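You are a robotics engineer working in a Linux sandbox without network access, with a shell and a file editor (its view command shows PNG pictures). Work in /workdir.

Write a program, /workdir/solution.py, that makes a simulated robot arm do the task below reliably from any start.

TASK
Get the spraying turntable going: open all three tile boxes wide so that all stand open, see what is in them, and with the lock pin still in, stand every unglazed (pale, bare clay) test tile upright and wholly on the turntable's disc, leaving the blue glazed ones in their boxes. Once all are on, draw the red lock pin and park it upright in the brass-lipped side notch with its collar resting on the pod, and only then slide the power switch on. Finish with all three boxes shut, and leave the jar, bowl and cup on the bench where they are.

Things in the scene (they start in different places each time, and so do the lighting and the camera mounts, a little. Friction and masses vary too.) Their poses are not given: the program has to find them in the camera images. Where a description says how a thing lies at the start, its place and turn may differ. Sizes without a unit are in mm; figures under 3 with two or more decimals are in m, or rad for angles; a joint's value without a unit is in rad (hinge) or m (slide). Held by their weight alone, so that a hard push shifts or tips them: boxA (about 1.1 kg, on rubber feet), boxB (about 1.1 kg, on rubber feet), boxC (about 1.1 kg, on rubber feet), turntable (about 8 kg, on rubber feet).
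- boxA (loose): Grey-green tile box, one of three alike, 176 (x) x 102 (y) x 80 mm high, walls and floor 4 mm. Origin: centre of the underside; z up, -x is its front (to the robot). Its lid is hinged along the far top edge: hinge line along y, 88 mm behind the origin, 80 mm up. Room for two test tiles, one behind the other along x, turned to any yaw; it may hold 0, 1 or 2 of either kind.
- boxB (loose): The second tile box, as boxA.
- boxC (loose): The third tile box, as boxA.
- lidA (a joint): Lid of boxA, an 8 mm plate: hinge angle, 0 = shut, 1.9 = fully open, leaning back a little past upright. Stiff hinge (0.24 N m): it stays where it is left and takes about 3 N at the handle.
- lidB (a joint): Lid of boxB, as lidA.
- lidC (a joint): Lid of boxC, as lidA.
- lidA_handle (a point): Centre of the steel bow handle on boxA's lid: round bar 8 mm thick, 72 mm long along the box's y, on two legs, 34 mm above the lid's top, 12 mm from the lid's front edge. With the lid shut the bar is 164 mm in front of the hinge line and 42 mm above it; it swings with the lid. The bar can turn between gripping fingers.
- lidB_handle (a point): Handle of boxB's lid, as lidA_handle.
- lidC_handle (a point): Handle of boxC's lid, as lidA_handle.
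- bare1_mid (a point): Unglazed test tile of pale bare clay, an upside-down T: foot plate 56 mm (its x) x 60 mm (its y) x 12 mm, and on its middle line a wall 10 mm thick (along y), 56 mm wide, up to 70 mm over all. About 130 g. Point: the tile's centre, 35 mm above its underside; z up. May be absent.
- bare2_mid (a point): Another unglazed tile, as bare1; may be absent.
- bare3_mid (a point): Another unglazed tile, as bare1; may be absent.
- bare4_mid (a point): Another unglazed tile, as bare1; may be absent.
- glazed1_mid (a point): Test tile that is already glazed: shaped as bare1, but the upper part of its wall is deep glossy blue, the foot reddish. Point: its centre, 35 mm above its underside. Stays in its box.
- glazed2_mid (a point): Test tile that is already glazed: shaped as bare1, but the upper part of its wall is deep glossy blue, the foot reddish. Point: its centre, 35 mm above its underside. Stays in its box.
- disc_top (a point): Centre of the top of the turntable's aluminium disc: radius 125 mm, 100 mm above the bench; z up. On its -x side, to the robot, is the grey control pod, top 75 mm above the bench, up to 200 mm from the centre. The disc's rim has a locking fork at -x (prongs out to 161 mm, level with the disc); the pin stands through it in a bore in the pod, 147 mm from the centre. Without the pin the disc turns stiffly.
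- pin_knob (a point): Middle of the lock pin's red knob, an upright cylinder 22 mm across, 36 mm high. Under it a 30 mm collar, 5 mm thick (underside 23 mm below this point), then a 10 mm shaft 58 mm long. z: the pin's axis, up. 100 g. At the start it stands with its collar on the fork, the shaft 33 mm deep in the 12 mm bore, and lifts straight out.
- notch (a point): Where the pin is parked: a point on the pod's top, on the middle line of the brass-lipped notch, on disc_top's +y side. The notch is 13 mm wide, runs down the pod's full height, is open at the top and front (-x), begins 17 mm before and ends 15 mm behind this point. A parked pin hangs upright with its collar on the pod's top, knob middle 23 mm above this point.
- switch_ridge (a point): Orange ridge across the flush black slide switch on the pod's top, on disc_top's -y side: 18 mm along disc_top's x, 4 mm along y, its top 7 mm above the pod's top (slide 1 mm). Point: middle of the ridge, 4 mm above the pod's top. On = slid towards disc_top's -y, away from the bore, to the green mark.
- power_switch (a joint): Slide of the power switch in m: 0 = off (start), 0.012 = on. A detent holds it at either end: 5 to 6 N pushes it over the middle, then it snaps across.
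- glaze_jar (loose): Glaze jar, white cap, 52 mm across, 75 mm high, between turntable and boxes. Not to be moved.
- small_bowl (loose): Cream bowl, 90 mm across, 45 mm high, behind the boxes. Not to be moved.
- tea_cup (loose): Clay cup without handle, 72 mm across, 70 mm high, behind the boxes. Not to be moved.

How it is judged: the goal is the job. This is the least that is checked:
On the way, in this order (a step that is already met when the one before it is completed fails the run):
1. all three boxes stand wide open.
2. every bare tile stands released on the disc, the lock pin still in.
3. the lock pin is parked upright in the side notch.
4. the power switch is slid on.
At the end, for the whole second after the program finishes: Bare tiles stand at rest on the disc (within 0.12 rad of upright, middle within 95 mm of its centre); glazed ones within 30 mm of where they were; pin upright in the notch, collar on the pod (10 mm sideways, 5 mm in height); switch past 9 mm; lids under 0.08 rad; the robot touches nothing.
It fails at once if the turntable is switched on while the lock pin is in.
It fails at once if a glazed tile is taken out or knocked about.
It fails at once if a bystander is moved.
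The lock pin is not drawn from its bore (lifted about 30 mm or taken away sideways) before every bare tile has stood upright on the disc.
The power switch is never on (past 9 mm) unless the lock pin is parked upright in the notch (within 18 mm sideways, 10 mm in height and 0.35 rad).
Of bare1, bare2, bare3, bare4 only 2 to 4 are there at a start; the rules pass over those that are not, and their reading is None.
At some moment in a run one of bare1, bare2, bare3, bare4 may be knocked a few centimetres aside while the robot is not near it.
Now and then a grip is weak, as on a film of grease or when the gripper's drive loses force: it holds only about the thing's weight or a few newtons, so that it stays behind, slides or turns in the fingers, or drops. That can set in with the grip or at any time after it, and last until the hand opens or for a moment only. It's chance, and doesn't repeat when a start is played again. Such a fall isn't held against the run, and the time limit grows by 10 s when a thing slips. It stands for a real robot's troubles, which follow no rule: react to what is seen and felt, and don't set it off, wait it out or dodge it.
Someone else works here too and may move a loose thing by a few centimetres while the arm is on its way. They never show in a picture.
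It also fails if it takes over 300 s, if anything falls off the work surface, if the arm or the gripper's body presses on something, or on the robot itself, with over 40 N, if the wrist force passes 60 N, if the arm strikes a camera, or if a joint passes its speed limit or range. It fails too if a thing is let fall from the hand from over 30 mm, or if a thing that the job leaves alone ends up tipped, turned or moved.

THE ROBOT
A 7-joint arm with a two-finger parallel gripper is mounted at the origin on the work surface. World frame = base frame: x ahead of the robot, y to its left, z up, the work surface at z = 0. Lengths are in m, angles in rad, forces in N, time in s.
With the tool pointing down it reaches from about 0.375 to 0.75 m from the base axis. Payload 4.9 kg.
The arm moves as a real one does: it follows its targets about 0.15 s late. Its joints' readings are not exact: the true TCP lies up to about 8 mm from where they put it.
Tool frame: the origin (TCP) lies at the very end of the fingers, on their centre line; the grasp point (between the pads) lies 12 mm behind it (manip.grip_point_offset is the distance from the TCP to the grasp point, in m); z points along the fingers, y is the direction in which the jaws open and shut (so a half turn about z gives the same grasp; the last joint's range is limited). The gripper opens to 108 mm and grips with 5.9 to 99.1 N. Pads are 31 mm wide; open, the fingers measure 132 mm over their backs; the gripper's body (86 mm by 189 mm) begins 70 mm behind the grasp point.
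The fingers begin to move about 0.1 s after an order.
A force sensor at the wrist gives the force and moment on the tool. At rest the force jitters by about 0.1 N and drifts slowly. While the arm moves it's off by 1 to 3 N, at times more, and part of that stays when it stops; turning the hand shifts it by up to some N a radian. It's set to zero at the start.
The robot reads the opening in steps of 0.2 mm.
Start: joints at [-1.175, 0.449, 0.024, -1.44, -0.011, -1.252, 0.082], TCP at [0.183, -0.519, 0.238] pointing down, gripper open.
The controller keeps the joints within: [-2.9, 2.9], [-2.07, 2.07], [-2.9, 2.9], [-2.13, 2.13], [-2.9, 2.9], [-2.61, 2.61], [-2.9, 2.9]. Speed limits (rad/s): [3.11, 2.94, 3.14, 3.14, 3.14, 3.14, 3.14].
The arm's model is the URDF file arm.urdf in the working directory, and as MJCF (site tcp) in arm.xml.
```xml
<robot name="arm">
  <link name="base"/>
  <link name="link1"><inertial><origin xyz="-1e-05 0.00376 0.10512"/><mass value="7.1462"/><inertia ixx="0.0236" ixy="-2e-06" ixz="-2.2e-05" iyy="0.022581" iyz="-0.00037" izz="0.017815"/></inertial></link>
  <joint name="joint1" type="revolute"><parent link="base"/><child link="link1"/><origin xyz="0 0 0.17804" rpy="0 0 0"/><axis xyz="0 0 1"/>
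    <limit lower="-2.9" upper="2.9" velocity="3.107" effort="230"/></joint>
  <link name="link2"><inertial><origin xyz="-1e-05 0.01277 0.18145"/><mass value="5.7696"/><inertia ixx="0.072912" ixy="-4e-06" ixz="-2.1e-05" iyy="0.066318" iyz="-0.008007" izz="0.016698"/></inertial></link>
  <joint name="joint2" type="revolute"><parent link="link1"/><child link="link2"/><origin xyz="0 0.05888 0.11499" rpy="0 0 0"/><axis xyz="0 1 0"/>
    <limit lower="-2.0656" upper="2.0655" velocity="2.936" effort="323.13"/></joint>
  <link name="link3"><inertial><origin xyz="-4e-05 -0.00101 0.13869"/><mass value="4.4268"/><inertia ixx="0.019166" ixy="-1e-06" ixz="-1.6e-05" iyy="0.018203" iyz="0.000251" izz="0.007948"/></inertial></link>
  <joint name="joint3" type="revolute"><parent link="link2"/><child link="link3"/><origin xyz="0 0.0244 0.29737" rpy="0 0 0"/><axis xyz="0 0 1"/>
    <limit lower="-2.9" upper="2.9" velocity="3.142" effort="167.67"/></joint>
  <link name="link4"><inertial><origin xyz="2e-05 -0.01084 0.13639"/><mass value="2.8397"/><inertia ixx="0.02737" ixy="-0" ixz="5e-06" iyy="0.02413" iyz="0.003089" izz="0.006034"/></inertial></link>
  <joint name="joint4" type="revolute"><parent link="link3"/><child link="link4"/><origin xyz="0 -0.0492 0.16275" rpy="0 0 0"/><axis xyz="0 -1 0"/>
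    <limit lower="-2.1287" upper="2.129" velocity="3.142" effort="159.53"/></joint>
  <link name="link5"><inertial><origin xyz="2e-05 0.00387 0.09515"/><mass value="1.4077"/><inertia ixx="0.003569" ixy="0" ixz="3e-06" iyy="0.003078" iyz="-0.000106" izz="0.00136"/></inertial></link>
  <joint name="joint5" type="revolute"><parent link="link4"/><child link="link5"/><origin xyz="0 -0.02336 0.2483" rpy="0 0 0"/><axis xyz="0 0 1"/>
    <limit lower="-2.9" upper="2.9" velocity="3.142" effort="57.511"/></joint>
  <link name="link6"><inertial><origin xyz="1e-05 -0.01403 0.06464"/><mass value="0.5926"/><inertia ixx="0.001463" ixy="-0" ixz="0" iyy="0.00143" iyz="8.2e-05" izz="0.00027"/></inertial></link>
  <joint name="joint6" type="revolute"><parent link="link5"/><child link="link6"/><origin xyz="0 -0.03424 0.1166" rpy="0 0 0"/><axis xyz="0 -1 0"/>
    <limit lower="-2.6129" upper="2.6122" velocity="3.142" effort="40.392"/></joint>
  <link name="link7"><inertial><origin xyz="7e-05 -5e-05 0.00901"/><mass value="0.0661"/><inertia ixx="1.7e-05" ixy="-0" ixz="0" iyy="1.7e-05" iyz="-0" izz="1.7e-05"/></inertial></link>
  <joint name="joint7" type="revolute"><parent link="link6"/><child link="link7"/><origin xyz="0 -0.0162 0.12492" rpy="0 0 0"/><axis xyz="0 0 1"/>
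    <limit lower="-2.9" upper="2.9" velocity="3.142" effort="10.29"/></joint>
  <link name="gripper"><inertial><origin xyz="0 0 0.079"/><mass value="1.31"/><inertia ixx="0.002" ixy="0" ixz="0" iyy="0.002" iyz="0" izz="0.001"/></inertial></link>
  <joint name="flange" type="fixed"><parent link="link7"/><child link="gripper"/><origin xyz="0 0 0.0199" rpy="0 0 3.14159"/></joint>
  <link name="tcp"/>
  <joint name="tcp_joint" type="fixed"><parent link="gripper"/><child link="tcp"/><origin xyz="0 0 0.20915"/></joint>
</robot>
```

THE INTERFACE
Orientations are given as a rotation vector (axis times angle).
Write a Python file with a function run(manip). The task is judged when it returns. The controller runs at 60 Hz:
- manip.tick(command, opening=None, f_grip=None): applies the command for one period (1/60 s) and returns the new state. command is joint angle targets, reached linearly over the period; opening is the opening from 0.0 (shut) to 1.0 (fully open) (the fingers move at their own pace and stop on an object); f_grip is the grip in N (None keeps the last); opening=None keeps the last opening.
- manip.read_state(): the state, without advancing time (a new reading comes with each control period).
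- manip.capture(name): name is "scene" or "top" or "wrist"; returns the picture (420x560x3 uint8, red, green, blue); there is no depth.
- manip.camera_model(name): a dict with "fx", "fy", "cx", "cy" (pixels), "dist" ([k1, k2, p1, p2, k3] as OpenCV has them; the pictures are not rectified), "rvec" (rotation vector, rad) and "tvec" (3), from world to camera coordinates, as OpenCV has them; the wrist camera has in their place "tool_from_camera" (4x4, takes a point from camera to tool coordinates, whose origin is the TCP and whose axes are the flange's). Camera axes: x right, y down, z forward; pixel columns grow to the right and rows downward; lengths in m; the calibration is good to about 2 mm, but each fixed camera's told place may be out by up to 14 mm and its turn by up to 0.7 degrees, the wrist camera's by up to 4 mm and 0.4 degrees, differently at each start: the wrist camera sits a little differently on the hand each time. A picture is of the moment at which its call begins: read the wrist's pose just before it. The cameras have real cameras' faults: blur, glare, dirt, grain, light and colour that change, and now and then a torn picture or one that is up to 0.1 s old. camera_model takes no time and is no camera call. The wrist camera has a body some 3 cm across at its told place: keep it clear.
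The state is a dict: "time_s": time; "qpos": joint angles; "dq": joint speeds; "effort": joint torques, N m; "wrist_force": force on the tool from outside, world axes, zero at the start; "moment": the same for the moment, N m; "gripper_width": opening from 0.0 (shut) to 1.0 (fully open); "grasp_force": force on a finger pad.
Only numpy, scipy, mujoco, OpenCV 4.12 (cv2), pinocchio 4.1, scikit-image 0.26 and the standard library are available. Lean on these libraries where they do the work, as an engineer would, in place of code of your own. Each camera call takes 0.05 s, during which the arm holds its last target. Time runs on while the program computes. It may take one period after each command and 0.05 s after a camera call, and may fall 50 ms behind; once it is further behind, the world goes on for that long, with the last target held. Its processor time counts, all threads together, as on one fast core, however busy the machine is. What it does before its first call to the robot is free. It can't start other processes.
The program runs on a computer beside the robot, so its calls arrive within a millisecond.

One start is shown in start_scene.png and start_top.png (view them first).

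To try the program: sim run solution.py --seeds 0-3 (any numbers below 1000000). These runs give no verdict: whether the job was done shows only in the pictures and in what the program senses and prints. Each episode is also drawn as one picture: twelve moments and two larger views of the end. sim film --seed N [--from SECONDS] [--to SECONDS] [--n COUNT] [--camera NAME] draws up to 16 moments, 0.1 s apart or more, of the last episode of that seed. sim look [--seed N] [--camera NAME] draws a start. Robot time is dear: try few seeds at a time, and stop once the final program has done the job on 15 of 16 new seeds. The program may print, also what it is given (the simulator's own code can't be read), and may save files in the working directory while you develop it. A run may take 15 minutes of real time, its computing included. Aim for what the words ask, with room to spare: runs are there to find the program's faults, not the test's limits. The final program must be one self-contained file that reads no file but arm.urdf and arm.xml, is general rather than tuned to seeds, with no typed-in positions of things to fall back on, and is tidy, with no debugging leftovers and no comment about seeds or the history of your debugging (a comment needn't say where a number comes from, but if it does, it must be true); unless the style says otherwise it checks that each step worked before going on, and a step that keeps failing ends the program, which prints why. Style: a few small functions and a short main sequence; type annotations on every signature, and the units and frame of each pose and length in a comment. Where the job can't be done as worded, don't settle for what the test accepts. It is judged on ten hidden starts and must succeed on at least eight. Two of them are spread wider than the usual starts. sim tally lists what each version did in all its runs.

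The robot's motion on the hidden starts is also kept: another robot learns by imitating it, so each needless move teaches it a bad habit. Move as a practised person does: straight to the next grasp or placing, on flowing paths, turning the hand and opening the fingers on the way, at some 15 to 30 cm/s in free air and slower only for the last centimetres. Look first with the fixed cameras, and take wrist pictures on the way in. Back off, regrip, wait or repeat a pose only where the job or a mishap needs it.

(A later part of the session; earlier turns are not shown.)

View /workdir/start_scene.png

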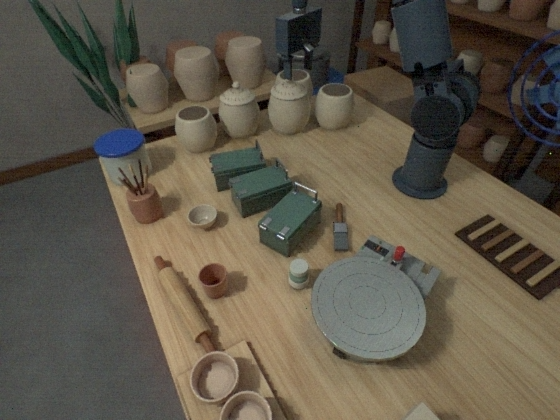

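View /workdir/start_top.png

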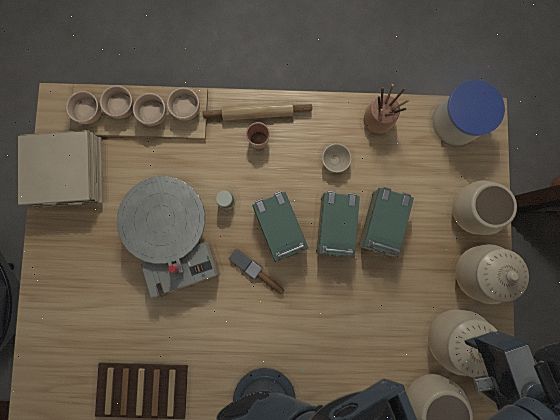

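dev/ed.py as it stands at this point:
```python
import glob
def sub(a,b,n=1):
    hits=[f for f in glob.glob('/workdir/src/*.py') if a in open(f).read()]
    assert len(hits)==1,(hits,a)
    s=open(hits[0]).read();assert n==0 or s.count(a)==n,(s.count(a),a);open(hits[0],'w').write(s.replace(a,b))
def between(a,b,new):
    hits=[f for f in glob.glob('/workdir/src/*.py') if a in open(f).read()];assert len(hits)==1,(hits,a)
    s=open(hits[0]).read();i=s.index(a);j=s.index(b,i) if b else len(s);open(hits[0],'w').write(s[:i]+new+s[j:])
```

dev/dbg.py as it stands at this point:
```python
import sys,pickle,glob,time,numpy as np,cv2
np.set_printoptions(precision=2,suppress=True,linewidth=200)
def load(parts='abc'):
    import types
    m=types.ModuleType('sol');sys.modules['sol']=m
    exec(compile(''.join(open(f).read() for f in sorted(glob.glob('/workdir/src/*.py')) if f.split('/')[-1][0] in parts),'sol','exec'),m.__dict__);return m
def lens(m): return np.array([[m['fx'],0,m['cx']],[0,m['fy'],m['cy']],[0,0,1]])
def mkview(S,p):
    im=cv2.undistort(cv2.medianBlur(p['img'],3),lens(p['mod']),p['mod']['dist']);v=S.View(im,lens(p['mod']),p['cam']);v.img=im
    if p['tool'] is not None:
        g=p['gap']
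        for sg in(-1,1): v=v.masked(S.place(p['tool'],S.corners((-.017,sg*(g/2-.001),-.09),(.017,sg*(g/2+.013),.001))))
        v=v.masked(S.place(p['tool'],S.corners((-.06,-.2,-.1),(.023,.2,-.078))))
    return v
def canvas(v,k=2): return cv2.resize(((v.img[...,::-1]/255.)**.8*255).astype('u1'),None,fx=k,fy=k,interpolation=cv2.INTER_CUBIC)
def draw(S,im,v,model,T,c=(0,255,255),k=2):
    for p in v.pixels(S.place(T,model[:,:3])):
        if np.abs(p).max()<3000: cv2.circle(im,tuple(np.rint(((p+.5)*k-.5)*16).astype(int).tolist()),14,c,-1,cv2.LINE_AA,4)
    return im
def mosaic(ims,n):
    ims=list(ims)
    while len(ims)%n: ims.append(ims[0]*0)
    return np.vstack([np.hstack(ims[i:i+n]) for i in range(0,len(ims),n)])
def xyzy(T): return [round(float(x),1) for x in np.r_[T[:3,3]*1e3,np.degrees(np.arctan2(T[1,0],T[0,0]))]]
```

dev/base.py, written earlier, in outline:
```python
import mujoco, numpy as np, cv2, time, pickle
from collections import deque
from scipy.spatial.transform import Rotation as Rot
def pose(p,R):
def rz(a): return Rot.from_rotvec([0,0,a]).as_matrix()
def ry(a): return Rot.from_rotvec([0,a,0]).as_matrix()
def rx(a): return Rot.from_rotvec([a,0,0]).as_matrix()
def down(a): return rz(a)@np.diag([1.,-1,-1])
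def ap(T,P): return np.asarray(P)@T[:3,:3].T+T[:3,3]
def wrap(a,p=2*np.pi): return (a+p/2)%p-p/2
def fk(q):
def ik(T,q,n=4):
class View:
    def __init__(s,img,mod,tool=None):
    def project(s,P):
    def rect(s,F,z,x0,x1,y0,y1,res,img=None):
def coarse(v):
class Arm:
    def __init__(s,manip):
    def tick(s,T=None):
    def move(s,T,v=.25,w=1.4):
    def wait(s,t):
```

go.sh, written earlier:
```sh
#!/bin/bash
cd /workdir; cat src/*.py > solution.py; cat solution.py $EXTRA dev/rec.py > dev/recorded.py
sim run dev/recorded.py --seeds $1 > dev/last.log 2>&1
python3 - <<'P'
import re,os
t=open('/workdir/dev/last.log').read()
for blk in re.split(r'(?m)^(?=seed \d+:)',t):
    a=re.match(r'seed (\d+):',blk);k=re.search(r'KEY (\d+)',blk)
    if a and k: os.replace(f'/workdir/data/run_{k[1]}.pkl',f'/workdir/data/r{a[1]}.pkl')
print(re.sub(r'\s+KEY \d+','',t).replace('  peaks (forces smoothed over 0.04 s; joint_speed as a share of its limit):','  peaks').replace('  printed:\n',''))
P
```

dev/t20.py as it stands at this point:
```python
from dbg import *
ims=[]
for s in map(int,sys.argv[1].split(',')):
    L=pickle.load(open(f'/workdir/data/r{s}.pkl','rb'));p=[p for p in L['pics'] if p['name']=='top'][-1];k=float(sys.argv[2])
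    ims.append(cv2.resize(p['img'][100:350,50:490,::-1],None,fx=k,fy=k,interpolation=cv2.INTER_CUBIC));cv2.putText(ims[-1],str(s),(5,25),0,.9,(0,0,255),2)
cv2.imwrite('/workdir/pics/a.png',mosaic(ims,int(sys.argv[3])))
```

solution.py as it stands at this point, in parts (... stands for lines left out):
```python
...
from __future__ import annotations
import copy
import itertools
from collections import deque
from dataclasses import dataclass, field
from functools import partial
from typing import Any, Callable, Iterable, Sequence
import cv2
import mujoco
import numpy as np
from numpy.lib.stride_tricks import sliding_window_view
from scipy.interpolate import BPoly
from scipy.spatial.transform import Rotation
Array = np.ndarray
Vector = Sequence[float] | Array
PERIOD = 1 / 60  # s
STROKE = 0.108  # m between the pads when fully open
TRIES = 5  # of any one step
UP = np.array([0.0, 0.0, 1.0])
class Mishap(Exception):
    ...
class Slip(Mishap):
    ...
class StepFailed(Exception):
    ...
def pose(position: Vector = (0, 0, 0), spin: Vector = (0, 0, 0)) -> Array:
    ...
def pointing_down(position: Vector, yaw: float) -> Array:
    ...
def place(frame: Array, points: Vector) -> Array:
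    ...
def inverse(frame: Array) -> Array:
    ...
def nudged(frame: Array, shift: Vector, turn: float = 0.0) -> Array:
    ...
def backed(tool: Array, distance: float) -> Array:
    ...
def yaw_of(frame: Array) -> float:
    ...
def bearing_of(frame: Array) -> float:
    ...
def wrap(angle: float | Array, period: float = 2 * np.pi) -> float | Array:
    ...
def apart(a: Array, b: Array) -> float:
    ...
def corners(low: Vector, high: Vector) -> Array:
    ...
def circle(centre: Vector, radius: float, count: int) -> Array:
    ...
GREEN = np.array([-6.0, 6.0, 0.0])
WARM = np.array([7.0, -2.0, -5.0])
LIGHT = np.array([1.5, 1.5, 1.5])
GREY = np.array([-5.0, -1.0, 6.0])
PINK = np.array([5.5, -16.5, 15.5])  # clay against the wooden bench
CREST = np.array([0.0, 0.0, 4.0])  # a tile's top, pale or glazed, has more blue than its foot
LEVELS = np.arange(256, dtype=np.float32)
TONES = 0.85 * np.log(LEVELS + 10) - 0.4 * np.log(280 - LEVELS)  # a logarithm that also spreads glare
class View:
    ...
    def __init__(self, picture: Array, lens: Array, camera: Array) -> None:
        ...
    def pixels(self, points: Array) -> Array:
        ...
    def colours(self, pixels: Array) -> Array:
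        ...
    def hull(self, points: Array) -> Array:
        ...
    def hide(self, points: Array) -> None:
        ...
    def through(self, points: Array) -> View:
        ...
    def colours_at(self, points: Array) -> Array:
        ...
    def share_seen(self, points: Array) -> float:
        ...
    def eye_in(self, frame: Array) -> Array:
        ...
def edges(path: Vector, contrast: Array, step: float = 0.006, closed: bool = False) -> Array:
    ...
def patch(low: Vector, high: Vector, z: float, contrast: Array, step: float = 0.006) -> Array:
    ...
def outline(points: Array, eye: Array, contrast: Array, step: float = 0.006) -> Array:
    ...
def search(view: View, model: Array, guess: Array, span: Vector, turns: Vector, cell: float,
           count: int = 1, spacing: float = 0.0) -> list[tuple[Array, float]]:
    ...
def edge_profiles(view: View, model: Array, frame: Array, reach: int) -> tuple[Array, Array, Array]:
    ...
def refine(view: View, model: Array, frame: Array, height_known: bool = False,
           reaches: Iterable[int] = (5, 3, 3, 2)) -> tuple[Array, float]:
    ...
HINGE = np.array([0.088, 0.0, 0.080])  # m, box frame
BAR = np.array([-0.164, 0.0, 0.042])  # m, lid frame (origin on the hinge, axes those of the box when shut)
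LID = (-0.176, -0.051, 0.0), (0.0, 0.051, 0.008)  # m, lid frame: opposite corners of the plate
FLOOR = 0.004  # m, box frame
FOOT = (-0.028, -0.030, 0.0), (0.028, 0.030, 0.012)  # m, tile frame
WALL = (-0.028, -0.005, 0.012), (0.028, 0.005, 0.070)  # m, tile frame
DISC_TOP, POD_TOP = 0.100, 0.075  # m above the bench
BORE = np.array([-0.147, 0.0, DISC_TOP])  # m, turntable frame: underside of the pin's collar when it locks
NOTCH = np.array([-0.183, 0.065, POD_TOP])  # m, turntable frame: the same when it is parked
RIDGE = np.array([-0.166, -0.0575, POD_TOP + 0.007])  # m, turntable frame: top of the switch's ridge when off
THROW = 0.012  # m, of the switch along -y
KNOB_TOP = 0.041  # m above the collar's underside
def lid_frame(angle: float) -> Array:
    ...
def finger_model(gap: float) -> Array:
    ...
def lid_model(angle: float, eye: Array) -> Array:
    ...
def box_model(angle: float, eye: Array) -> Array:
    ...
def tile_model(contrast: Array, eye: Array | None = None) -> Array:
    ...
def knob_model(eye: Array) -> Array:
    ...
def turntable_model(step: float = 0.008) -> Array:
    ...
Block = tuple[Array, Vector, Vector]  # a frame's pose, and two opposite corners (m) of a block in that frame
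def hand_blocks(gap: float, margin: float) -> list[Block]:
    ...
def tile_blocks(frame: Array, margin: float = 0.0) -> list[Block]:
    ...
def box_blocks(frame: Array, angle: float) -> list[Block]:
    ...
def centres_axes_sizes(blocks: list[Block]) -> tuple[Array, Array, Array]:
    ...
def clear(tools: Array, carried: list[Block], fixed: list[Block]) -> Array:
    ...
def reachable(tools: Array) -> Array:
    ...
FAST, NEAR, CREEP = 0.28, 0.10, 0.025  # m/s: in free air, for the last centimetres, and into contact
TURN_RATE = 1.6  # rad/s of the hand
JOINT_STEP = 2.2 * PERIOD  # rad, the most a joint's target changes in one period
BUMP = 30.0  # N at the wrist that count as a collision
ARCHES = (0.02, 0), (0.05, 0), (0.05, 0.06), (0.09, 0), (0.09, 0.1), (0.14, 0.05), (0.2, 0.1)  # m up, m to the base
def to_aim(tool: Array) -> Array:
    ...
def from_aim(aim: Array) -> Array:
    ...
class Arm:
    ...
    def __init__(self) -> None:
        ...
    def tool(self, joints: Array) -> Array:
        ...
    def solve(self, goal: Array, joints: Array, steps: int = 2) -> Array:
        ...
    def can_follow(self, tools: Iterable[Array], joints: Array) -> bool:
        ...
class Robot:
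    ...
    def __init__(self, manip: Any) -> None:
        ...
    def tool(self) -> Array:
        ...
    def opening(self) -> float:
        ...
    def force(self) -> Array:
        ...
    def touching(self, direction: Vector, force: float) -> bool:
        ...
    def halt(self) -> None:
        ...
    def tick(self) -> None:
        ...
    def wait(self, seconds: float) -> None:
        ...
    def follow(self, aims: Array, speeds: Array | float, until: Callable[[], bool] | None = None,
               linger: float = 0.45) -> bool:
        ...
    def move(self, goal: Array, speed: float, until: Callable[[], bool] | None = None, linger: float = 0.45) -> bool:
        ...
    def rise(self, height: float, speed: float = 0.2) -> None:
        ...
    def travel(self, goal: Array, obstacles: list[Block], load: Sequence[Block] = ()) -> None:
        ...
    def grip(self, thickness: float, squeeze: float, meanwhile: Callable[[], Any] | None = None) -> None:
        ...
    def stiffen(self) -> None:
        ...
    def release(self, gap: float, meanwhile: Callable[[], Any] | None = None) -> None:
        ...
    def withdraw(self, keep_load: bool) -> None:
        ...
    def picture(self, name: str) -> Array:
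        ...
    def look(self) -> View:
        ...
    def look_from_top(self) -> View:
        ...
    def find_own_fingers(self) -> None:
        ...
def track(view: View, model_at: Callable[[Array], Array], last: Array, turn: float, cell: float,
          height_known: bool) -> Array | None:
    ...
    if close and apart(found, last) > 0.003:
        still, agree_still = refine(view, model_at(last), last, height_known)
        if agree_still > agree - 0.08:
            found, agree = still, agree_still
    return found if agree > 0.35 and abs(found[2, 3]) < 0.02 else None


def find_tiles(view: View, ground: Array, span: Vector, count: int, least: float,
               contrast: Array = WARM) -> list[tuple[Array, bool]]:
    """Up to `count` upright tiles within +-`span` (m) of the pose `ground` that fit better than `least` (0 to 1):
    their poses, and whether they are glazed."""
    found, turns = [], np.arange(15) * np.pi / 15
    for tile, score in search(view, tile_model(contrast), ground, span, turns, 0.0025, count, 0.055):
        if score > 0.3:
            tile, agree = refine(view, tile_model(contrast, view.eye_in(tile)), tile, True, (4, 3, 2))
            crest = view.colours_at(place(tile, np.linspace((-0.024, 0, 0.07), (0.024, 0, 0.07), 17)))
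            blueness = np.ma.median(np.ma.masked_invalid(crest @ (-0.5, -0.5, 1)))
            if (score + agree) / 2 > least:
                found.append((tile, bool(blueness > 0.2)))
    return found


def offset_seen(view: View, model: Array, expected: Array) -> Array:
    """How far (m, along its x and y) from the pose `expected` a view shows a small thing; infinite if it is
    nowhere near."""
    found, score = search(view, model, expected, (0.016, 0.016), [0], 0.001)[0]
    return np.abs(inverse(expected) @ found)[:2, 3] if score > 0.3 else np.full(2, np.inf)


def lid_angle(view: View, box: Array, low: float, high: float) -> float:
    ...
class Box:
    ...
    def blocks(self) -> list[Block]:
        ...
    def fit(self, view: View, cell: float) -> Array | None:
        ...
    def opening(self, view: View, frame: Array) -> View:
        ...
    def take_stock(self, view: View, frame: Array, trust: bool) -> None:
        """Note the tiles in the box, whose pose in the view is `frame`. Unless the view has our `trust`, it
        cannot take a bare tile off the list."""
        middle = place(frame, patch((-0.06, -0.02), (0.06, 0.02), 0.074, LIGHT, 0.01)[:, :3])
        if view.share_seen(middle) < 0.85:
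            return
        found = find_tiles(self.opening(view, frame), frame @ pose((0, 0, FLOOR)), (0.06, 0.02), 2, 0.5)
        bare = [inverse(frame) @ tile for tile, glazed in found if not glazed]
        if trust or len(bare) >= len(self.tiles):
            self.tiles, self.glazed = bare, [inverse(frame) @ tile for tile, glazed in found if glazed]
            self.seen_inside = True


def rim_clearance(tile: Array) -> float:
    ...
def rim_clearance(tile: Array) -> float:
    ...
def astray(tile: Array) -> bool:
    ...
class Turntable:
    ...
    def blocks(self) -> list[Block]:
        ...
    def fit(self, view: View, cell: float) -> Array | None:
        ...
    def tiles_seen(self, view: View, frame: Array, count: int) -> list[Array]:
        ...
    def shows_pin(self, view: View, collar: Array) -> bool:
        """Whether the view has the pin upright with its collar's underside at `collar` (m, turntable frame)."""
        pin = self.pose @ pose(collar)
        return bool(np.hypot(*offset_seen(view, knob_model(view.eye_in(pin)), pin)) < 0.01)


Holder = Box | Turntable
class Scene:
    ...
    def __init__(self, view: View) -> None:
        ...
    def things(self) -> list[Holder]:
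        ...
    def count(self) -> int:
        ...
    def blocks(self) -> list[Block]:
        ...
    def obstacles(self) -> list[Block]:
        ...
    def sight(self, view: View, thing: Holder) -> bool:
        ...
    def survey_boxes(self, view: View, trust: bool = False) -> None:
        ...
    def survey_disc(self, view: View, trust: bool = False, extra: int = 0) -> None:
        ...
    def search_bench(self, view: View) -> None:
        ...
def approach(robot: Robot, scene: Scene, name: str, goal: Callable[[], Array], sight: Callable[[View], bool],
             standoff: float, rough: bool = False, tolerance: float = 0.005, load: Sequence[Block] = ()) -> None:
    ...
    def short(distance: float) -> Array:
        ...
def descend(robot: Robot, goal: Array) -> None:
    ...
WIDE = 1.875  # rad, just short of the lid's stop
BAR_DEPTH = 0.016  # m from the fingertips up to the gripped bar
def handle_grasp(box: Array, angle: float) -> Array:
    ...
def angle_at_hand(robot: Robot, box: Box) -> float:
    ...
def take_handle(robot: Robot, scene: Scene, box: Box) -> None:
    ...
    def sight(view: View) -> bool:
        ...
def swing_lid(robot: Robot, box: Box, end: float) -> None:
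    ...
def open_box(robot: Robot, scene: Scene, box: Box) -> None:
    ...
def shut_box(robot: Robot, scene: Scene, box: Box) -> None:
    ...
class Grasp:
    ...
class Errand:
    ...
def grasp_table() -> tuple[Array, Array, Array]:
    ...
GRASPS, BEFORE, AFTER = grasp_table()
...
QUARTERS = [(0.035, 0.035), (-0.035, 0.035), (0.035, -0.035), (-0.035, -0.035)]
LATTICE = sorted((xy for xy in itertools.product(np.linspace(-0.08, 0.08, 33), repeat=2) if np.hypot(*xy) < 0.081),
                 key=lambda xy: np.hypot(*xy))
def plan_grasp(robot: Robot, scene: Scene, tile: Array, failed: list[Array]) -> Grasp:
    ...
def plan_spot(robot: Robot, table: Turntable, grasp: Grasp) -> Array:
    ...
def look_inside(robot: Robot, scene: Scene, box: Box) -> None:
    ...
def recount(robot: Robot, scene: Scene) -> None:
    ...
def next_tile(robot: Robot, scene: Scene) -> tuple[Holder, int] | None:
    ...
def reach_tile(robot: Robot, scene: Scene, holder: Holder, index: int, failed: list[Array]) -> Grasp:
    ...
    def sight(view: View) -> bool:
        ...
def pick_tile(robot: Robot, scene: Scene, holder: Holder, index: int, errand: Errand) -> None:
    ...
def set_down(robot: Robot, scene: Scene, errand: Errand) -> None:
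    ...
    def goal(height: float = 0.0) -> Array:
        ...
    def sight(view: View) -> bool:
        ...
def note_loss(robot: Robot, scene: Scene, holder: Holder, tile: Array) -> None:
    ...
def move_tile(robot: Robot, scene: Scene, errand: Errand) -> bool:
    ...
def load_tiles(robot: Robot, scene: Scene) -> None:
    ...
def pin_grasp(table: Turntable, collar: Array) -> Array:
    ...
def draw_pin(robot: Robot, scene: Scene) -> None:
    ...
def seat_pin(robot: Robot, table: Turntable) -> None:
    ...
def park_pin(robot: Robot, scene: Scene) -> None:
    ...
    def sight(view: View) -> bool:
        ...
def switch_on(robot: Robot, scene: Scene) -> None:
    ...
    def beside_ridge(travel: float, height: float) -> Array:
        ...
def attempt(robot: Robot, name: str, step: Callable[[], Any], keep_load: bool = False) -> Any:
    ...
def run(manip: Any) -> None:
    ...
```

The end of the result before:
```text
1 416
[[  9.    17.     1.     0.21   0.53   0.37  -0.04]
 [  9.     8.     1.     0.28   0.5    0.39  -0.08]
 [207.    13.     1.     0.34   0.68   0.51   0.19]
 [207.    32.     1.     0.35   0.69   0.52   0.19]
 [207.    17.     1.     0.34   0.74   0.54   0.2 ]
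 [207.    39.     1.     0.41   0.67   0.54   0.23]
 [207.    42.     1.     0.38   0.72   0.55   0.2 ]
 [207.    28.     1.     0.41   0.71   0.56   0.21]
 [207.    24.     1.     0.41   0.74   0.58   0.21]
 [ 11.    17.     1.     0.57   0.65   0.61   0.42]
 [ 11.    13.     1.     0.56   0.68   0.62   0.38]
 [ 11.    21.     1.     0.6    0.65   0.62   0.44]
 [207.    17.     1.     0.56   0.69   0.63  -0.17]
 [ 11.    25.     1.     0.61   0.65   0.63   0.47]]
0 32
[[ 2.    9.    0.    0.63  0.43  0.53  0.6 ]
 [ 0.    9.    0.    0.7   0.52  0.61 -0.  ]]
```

```bash
cd /workdir/dev && python3 - <<'E'
from ed import *
sub('(0.06, 0.02), 2, 0.5)','(0.06, 0.02), 2, 0.45)')
E
cat > t35.py <<'E'
from dbg import *
import base,collections,itertools,os
S=load('abcdefg') if os.chdir('/workdir') is None else 0
A=collections.defaultdict(list);N=collections.defaultdict(list)
for s in 1,5,7,9,100,101,102,103,207:
    L=pickle.load(open(f'/workdir/data/r{s}.pkl','rb'));P=[p for p in L['pics'] if p['name']=='wrist']
    for p in P:
        f=[x[3] for x in p['fits'] if x[5]!='find_tiles']
        if f: A[p['tag']].append(round(max(f),2))
    for k,g in itertools.groupby(L['pics'],lambda p:(p['tag'],)):
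        g=list(g);t=np.array([p['st']['time_s'] for p in g])
        if g[0]['name']=='wrist': N[k[0]]+= [len(x) for x in np.split(t,np.flatnonzero(np.diff(t)>1)+1)]
    T=L['ticks'];out=[]
    for i in range(1,len(T)):
        if T[i-1][1]==0 and T[i][1]>0 and T[i][4] in('shut_box','set_down','park_pin/seat_pin'):
            t=T[i][3]['time_s'];z=base.fk(T[i-1][3]['qpos'])[2,3];p=[p for p in P if p['st']['time_s']<t][-1]
            z0=[x[2][2,3] for x in p['fits'] if x[5]!='find_tiles'][-1]
            out.append('%s %.1f'%(T[i][4][:3],(z-z0-{'shu':.106,'set':.138,'par':.089}[T[i][4][:3]])*1e3))
    print(s,out,[e[22:40] for e in L['ev'] if 'offset_seen' in e][-2:])
for k in A: print(k,sorted(A[k])[:6],collections.Counter(N[k]))
E
python3 t35.py
```

```text
1 ['set -4.4', 'set 13.7', 'par -2.1', 'shu -2.1', 'shu -2.4', 'shu -2.6', 'set 0.4'] ['[3. 1.] [0.55] [4 ', '[1. 0.] [0.99] [4 ']
5 ['set -3.7', 'set 12.1', 'par -1.7', 'shu -3.0', 'shu -1.5', 'shu -1.8'] ['[4. 1.] [0.6] [4 m', '[1. 0.] [0.93] [4 ']
7 ['set -4.4', 'set -1.4', 'set -4.6', 'set -1.7', 'par -1.7', 'shu -2.4', 'shu -1.8', 'shu -2.0'] ['[3. 0.] [0.72] [4 ', '[1. 0.] [1.0] [0 m']
9 ['set -6.3', 'set -4.5', 'par -1.7', 'shu -1.7', 'shu -1.8', 'shu -2.2', 'set 0.0'] ['[4. 0.] [0.57] [4 ', '[1. 0.] [1.0] [4 m']
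100 ['set -6.0', 'set 9.5', 'set 1.2', 'set -2.4', 'par 1.3', 'shu -2.0', 'shu -2.3', 'shu -1.7'] ['[3. 1.] [0.55] [4 ', '[1. 1.] [1.0] [0 m']
101 ['set -2.7', 'set -1.0', 'par 1.0', 'shu -1.7', 'shu -1.2', 'shu 3.8', 'set -0.9'] ['[3. 0.] [0.68] [0 ', '[0. 0.] [1.0] [0 m']
102 ['set -3.7', 'set 0.1', 'par 1.3', 'shu 1.1', 'shu -2.0', 'shu 0.7'] ['[4. 1.] [0.53] [4 ', '[1. 0.] [0.93] [0 ']
103 ['set -3.5', 'set -1.5', 'set -1.5'] []
207 ['set -1.1', 'set 1.1', 'set -0.0', 'set 2.1', 'set -0.9', 'par 1.3', 'shu 3.0', 'shu -1.8', 'shu -2.4'] ['[2. 2.] [0.84] [0 ', '[3. 1.] [0.98] [0 ']
 [0.96, 0.96, 0.96, 1.0, 1.0, 1.0] Counter({2: 9})
open_box/take_handle/approach [0.57, 0.6, 0.61, 0.63, 0.64, 0.64] Counter({2: 27})
look_inside [0.47, 0.5, 0.63, 0.72, 0.83, 0.86] Counter({1: 8})
pick_tile/approach [0.23, 0.27, 0.38, 0.38, 0.38, 0.38] Counter({1: 31, 6: 4, 2: 1})
set_down/approach [0.36, 0.39, 0.39, 0.43, 0.43, 0.46] Counter({1: 29})
park_pin/approach [0.29, 0.38, 0.48, 0.48, 0.54, 0.63] Counter({2: 7, 3: 1})
switch_on/approach [0.65, 0.67, 0.68, 0.69, 0.69, 0.7] Counter({1: 7, 2: 1})
switch_on [0.66, 0.66, 0.69, 0.71, 0.71, 0.71] Counter({1: 8})
shut_box/take_handle/approach [0.51, 0.56, 0.56, 0.57, 0.58, 0.59] Counter({1: 24})
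```

```bash
cd /workdir && cat src/*.py > solution.py; md5sum solution.py; cat > dev/fin.sh <<'E'
#!/bin/bash
cd /workdir; sim run solution.py --seeds $1 > dev/fin_$1.log 2>&1
sed 's/(forces smoothed[^)]*)//' dev/fin_$1.log | grep -v 'drawn, picture\|printed:' | cut -c1-220
python3 - <<P
import re,cv2,numpy as np,subprocess
ims=[];log=open('/workdir/dev/fin_$1.log').read()
for s,f in re.findall(r'seed (\d+) drawn, picture: (\S+)',log):
    blk=re.search(r'seed %s: ran.*?(Done: (\d)|Stopped)'%s,log,re.S);T=22.5+8*int(blk[2] or 2)
    o=subprocess.run(f'sim film --seed {s} --from {T} --to {T+.1} --n 1 --camera top',shell=True,capture_output=True,text=True).stdout.split()[-1]
    m=cv2.imread(o);k=m.shape[1]/600 if m.shape[1]/m.shape[0]<1.5 else m.shape[0]/450
    m=cv2.resize(m[int(80*k):int(380*k),int(50*k):int(530*k)],(864,540),interpolation=cv2.INTER_CUBIC)
    t=cv2.resize(cv2.imread(f)[675+80:675+380,650:1130],(864,540),interpolation=cv2.INTER_CUBIC);cv2.putText(m,s,(5,30),0,1,(0,0,255),2);ims.append(np.hstack([m,t]))
cv2.imwrite('/workdir/pics/a.png',np.vstack(ims))
P
E
dev/fin.sh 300-303
```

View /workdir/pics/a.png

```text
0173235b344be416ea07cdb6f84d9938  solution.py
seed 300: ran (70.98 s, 0.06 s of it while the program computed)
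  peaks : {'wrist_N': 16.63, 'joint_speed': 0.52}
    Done: 3 tiles stand on the disc.
seed 301: ran (69.98 s, 0.07 s of it while the program computed)
  peaks : {'wrist_N': 15.85, 'joint_speed': 0.57}
    Done: 3 tiles stand on the disc.
seed 302: ran (78.56 s, 0.06 s of it while the program computed)
  peaks : {'wrist_N': 16.29, 'joint_speed': 0.52}
    Done: 4 tiles stand on the disc.
seed 303: ran (67.95 s, 0.07 s of it while the program computed)
  peaks : {'wrist_N': 15.4, 'joint_speed': 0.52}; upsets: ['bare2 knocked at 58.9 s']
    Done: 2 tiles stand on the disc.
4 run
```

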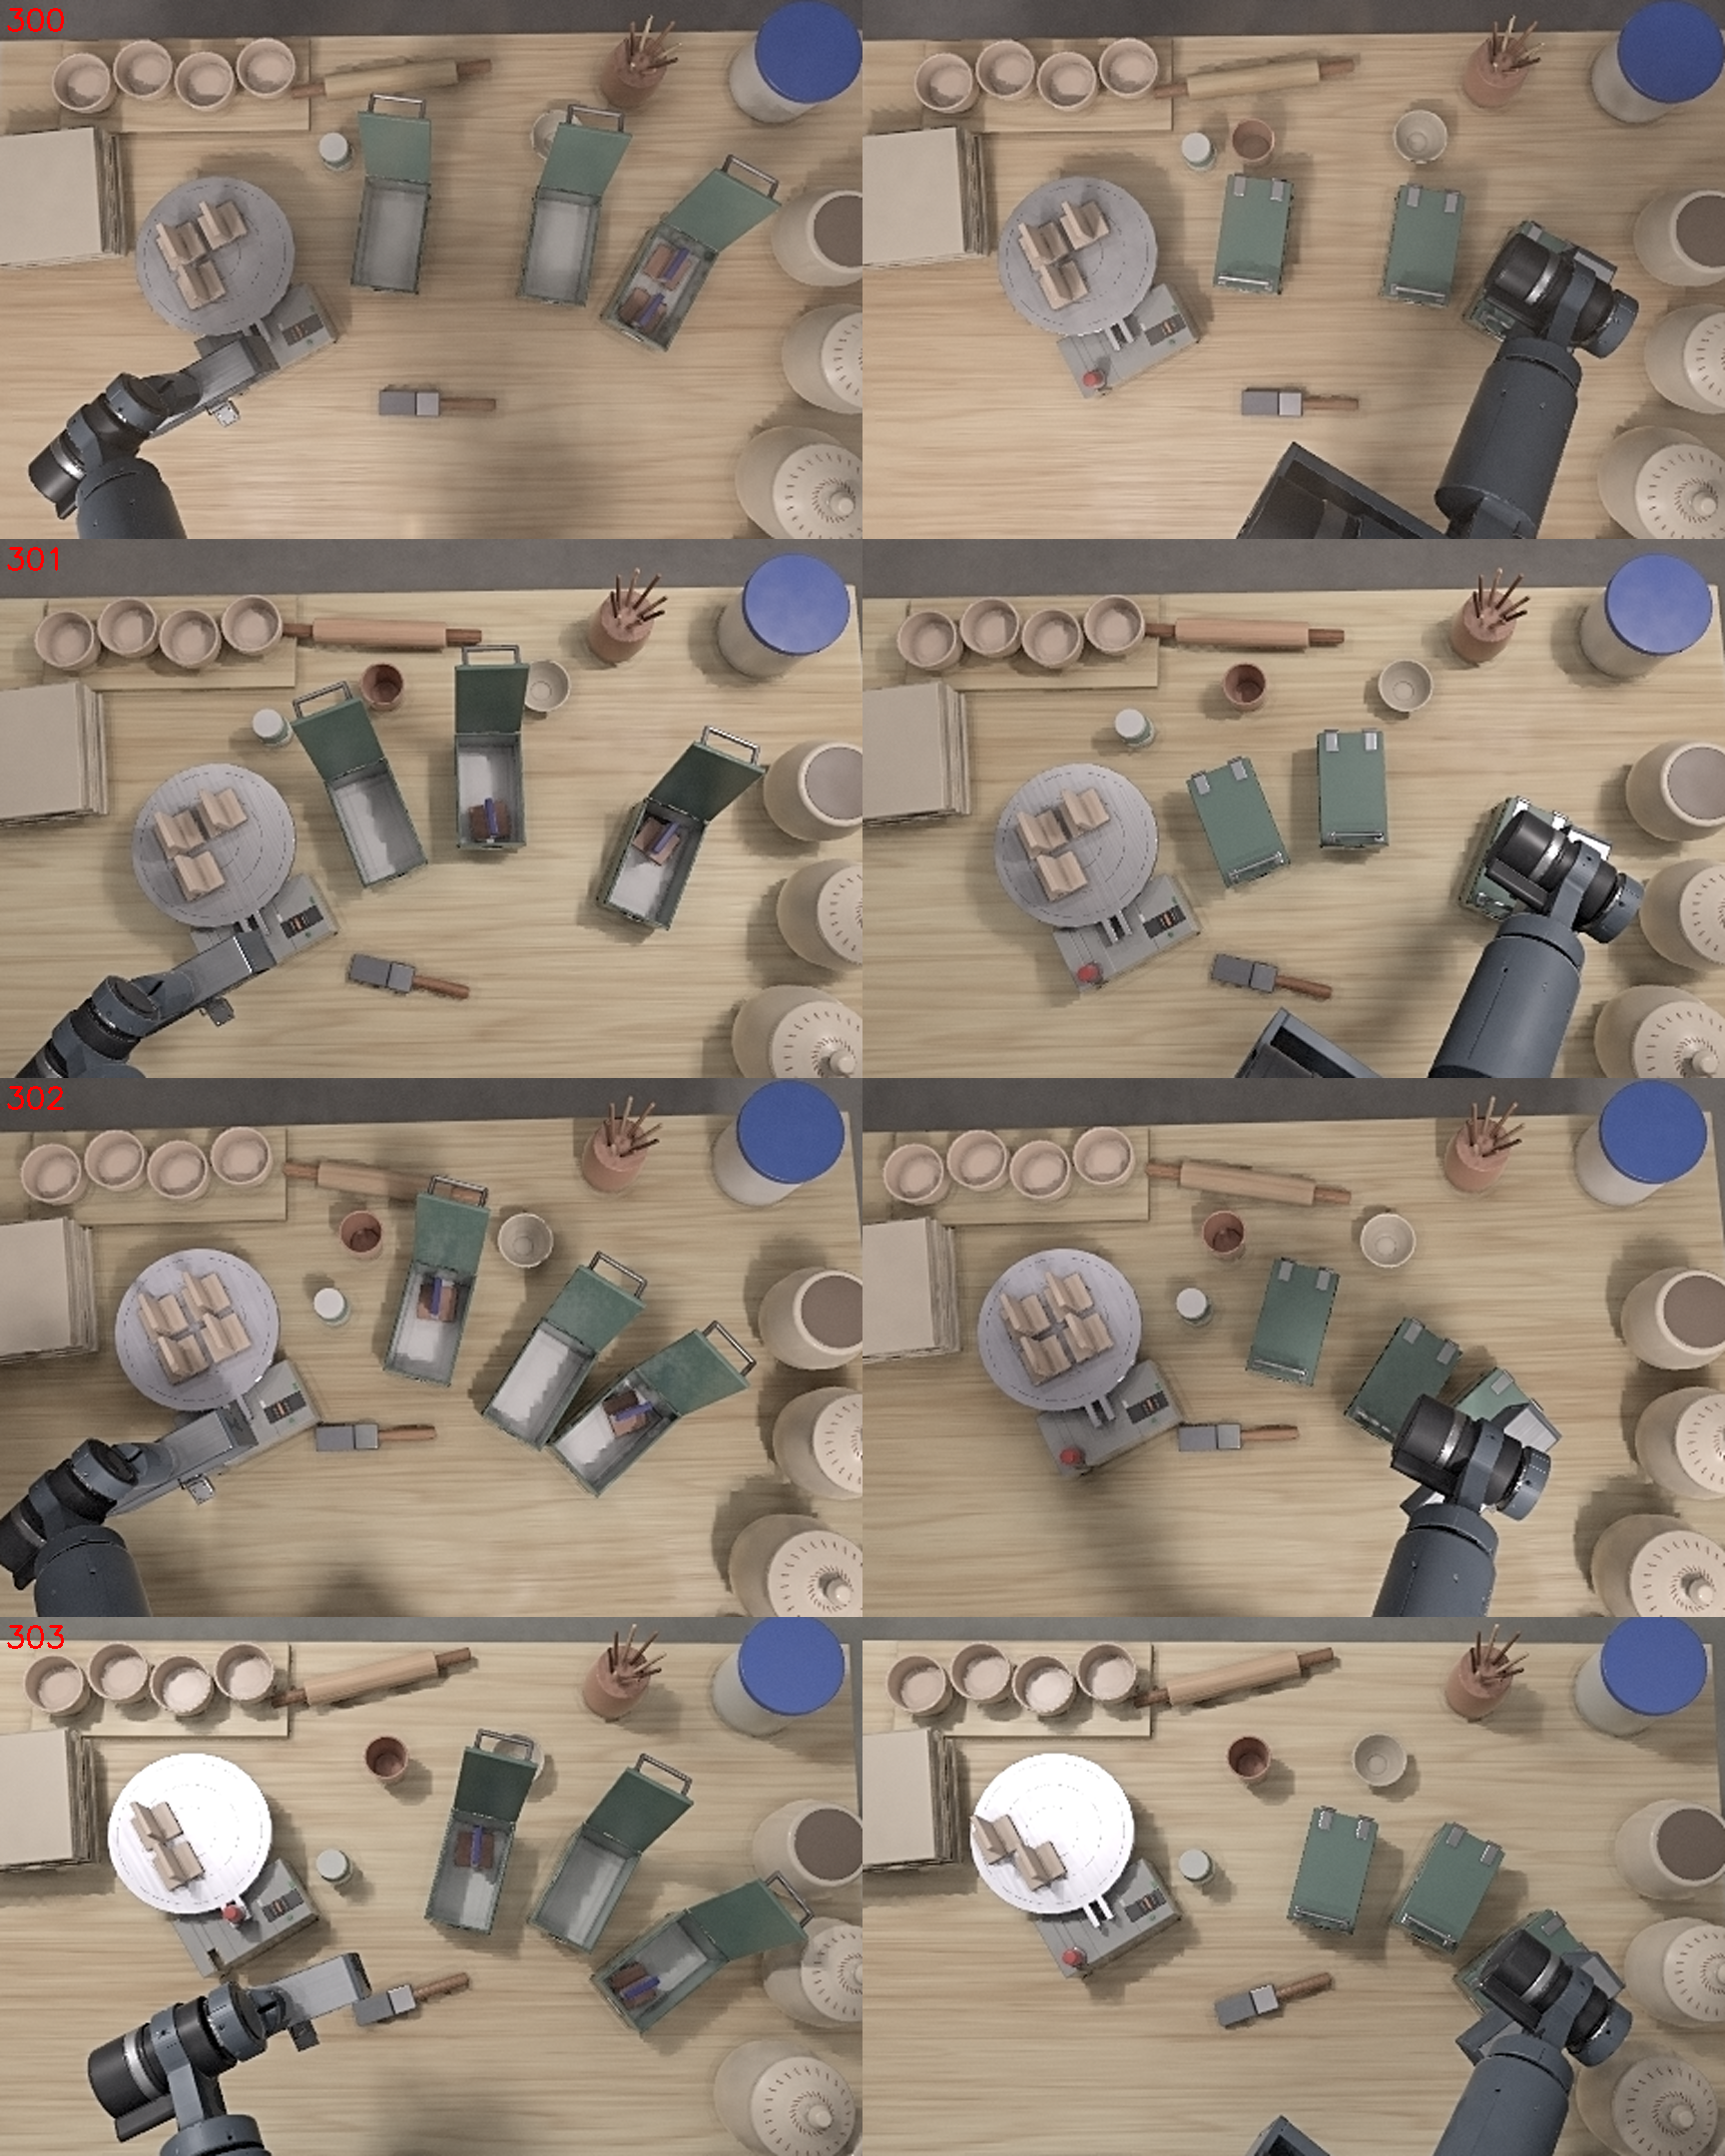

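```bash
cd /workdir && dev/go.sh 303 | cut -c1-200; python3 dev/show.py 303 sum | sed -n 16,40p; python3 dev/show.py 303 ev 17 99| grep -E 'plan_|find_tiles.*b|wrist fit n=(42|14)' | cut -c1-150; sim film --seed 303 --from 20 --to 38 --n 16 --camera scene
```

```text
seed 303: ran (68.21 s, 0.29 s of it while the program computed)
  peaks {'wrist_N': 15.31, 'joint_speed': 0.51}; upsets: ['bare2 knocked at 58.9 s']
    Done: 2 tiles stand on the disc.
seed 303 drawn, picture: /workdir/pics/film_75_303.png
1 run

 16.66- 17.91 look_inside                              F  2.9 dq1.61
 17.98- 19.36 pick_tile/approach                       F  3.0 dq0.71
 19.43- 19.98 pick_tile/descend                        F  1.6 dq0.18
 19.99- 21.14 pick_tile                                F  2.4 dq0.38
 21.16- 24.07 set_down/approach                        F  3.1 dq0.51
 24.14- 25.98 set_down                                 F  5.4 dq0.29
 25.99- 29.43 pick_tile/approach                       F  3.4 dq0.70
 29.49- 30.04 pick_tile/descend                        F  2.1 dq0.39
 30.06- 31.23 pick_tile                                F  2.6 dq0.41
 31.24- 34.58 set_down/approach                        F  2.7 dq0.55
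 34.64- 36.86 set_down                                 F  3.7 dq0.30
 36.88- 38.42 recount                                  F  3.2 dq0.49
 38.55- 39.73 park_pin/approach                        F  2.4 dq0.67
 39.80- 40.28 park_pin/draw_pin/descend                F  1.7 dq0.24
 40.30- 41.42 park_pin/draw_pin                        F  2.4 dq0.27
 41.43- 43.97 park_pin/seat_pin                        F 18.1 dq0.39
 43.98- 44.87 switch_on/approach                       F  3.0 dq0.46
 44.93- 47.52 switch_on                                F  7.6 dq0.48
 47.58- 49.57 shut_box/take_handle/approach            F  3.7 dq1.11
 49.63- 50.18 shut_box/take_handle/descend             F  1.9 dq0.32
 50.20- 50.73 shut_box/take_handle                     F  3.0 dq0.30
 50.75- 52.35 shut_box/swing_lid                       F 10.0 dq0.89
 52.37- 53.85 shut_box                                 F 14.3 dq0.64
 53.87- 55.72 shut_box/take_handle/approach            F  3.0 dq1.19
 55.78- 56.33 shut_box/take_handle/descend             F  1.8 dq0.28
 17.91 plan_grasp -> tile (561.7 -281.7 6.0 -5.5) [0.0, 0.0, -12.0, 0.0, 32.0, 32.0] [8 ms]
 19.36 find_tiles -> (-3.6 0.4 0.0 22.9)b [8 ms]
 21.14 plan_spot -> (35.0 35.0 100.0 0.0) [3 ms]
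 24.07    pic13 wrist fit n=42 (597.6 346.3 8.6 30.0) score [0.58] agree 0.38
 24.07    pic13 wrist fit n=42 (612.4 344.2 8.6 30.0) score [0.58] agree 0.07
 25.57 find_tiles -> (41.6 -0.3 -0.0 40.7)b (-43.4 0.4 0.0 168.0)G [8 ms]
 25.98 plan_grasp -> tile (423.4 -412.8 2.5 -11.0) [-10.0, 0.0, -18.0, 0.0, 32.0, 32.0] [6 ms]
 29.43 find_tiles -> (-1.0 -2.5 0.0 35.3)b [8 ms]
 30.48 find_tiles -> (30.0 36.5 -0.0 -1.7)b [24 ms]
 31.23 plan_spot -> (-35.0 35.0 100.0 0.0) [1 ms]
 34.58    pic17 wrist fit n=42 (592.8 345.6 8.6 30.1) score [0.7] agree 0.38
 34.58    pic17 wrist fit n=42 (592.8 345.5 8.6 30.1) score [0.7] agree 0.41
 38.42 find_tiles -> (-38.1 37.7 -0.0 -1.2)b (30.1 36.6 -0.0 -0.3)b [20 ms]
 39.37    pic20 wrist fit n=147 (599.8 347.1 2.9 31.8) score [0.72] agree 0.80
 39.37    pic20 wrist fit n=147 (599.8 347.1 2.8 31.8) score [0.72] agree 0.79
 39.73    pic21 wrist fit n=147 (600.0 347.1 2.8 31.8) score [0.61] agree 0.92
 40.72 find_tiles -> (31.6 36.9 -0.0 -0.9)b (-40.6 38.9 -0.0 -1.2)b [20 ms]
 44.87    pic23 wrist fit n=147 (600.7 346.6 3.4 31.6) score [0.55] agree 0.76
 47.52    pic24 wrist fit n=147 (600.9 346.4 3.8 31.5) score [0.54] agree 0.73
 66.30 find_tiles -> (-37.9 37.9 -0.0 0.2)b (27.9 73.0 -0.0 -1.4)b [28 ms]
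picture: /workdir/pics/part_6_303.png
```

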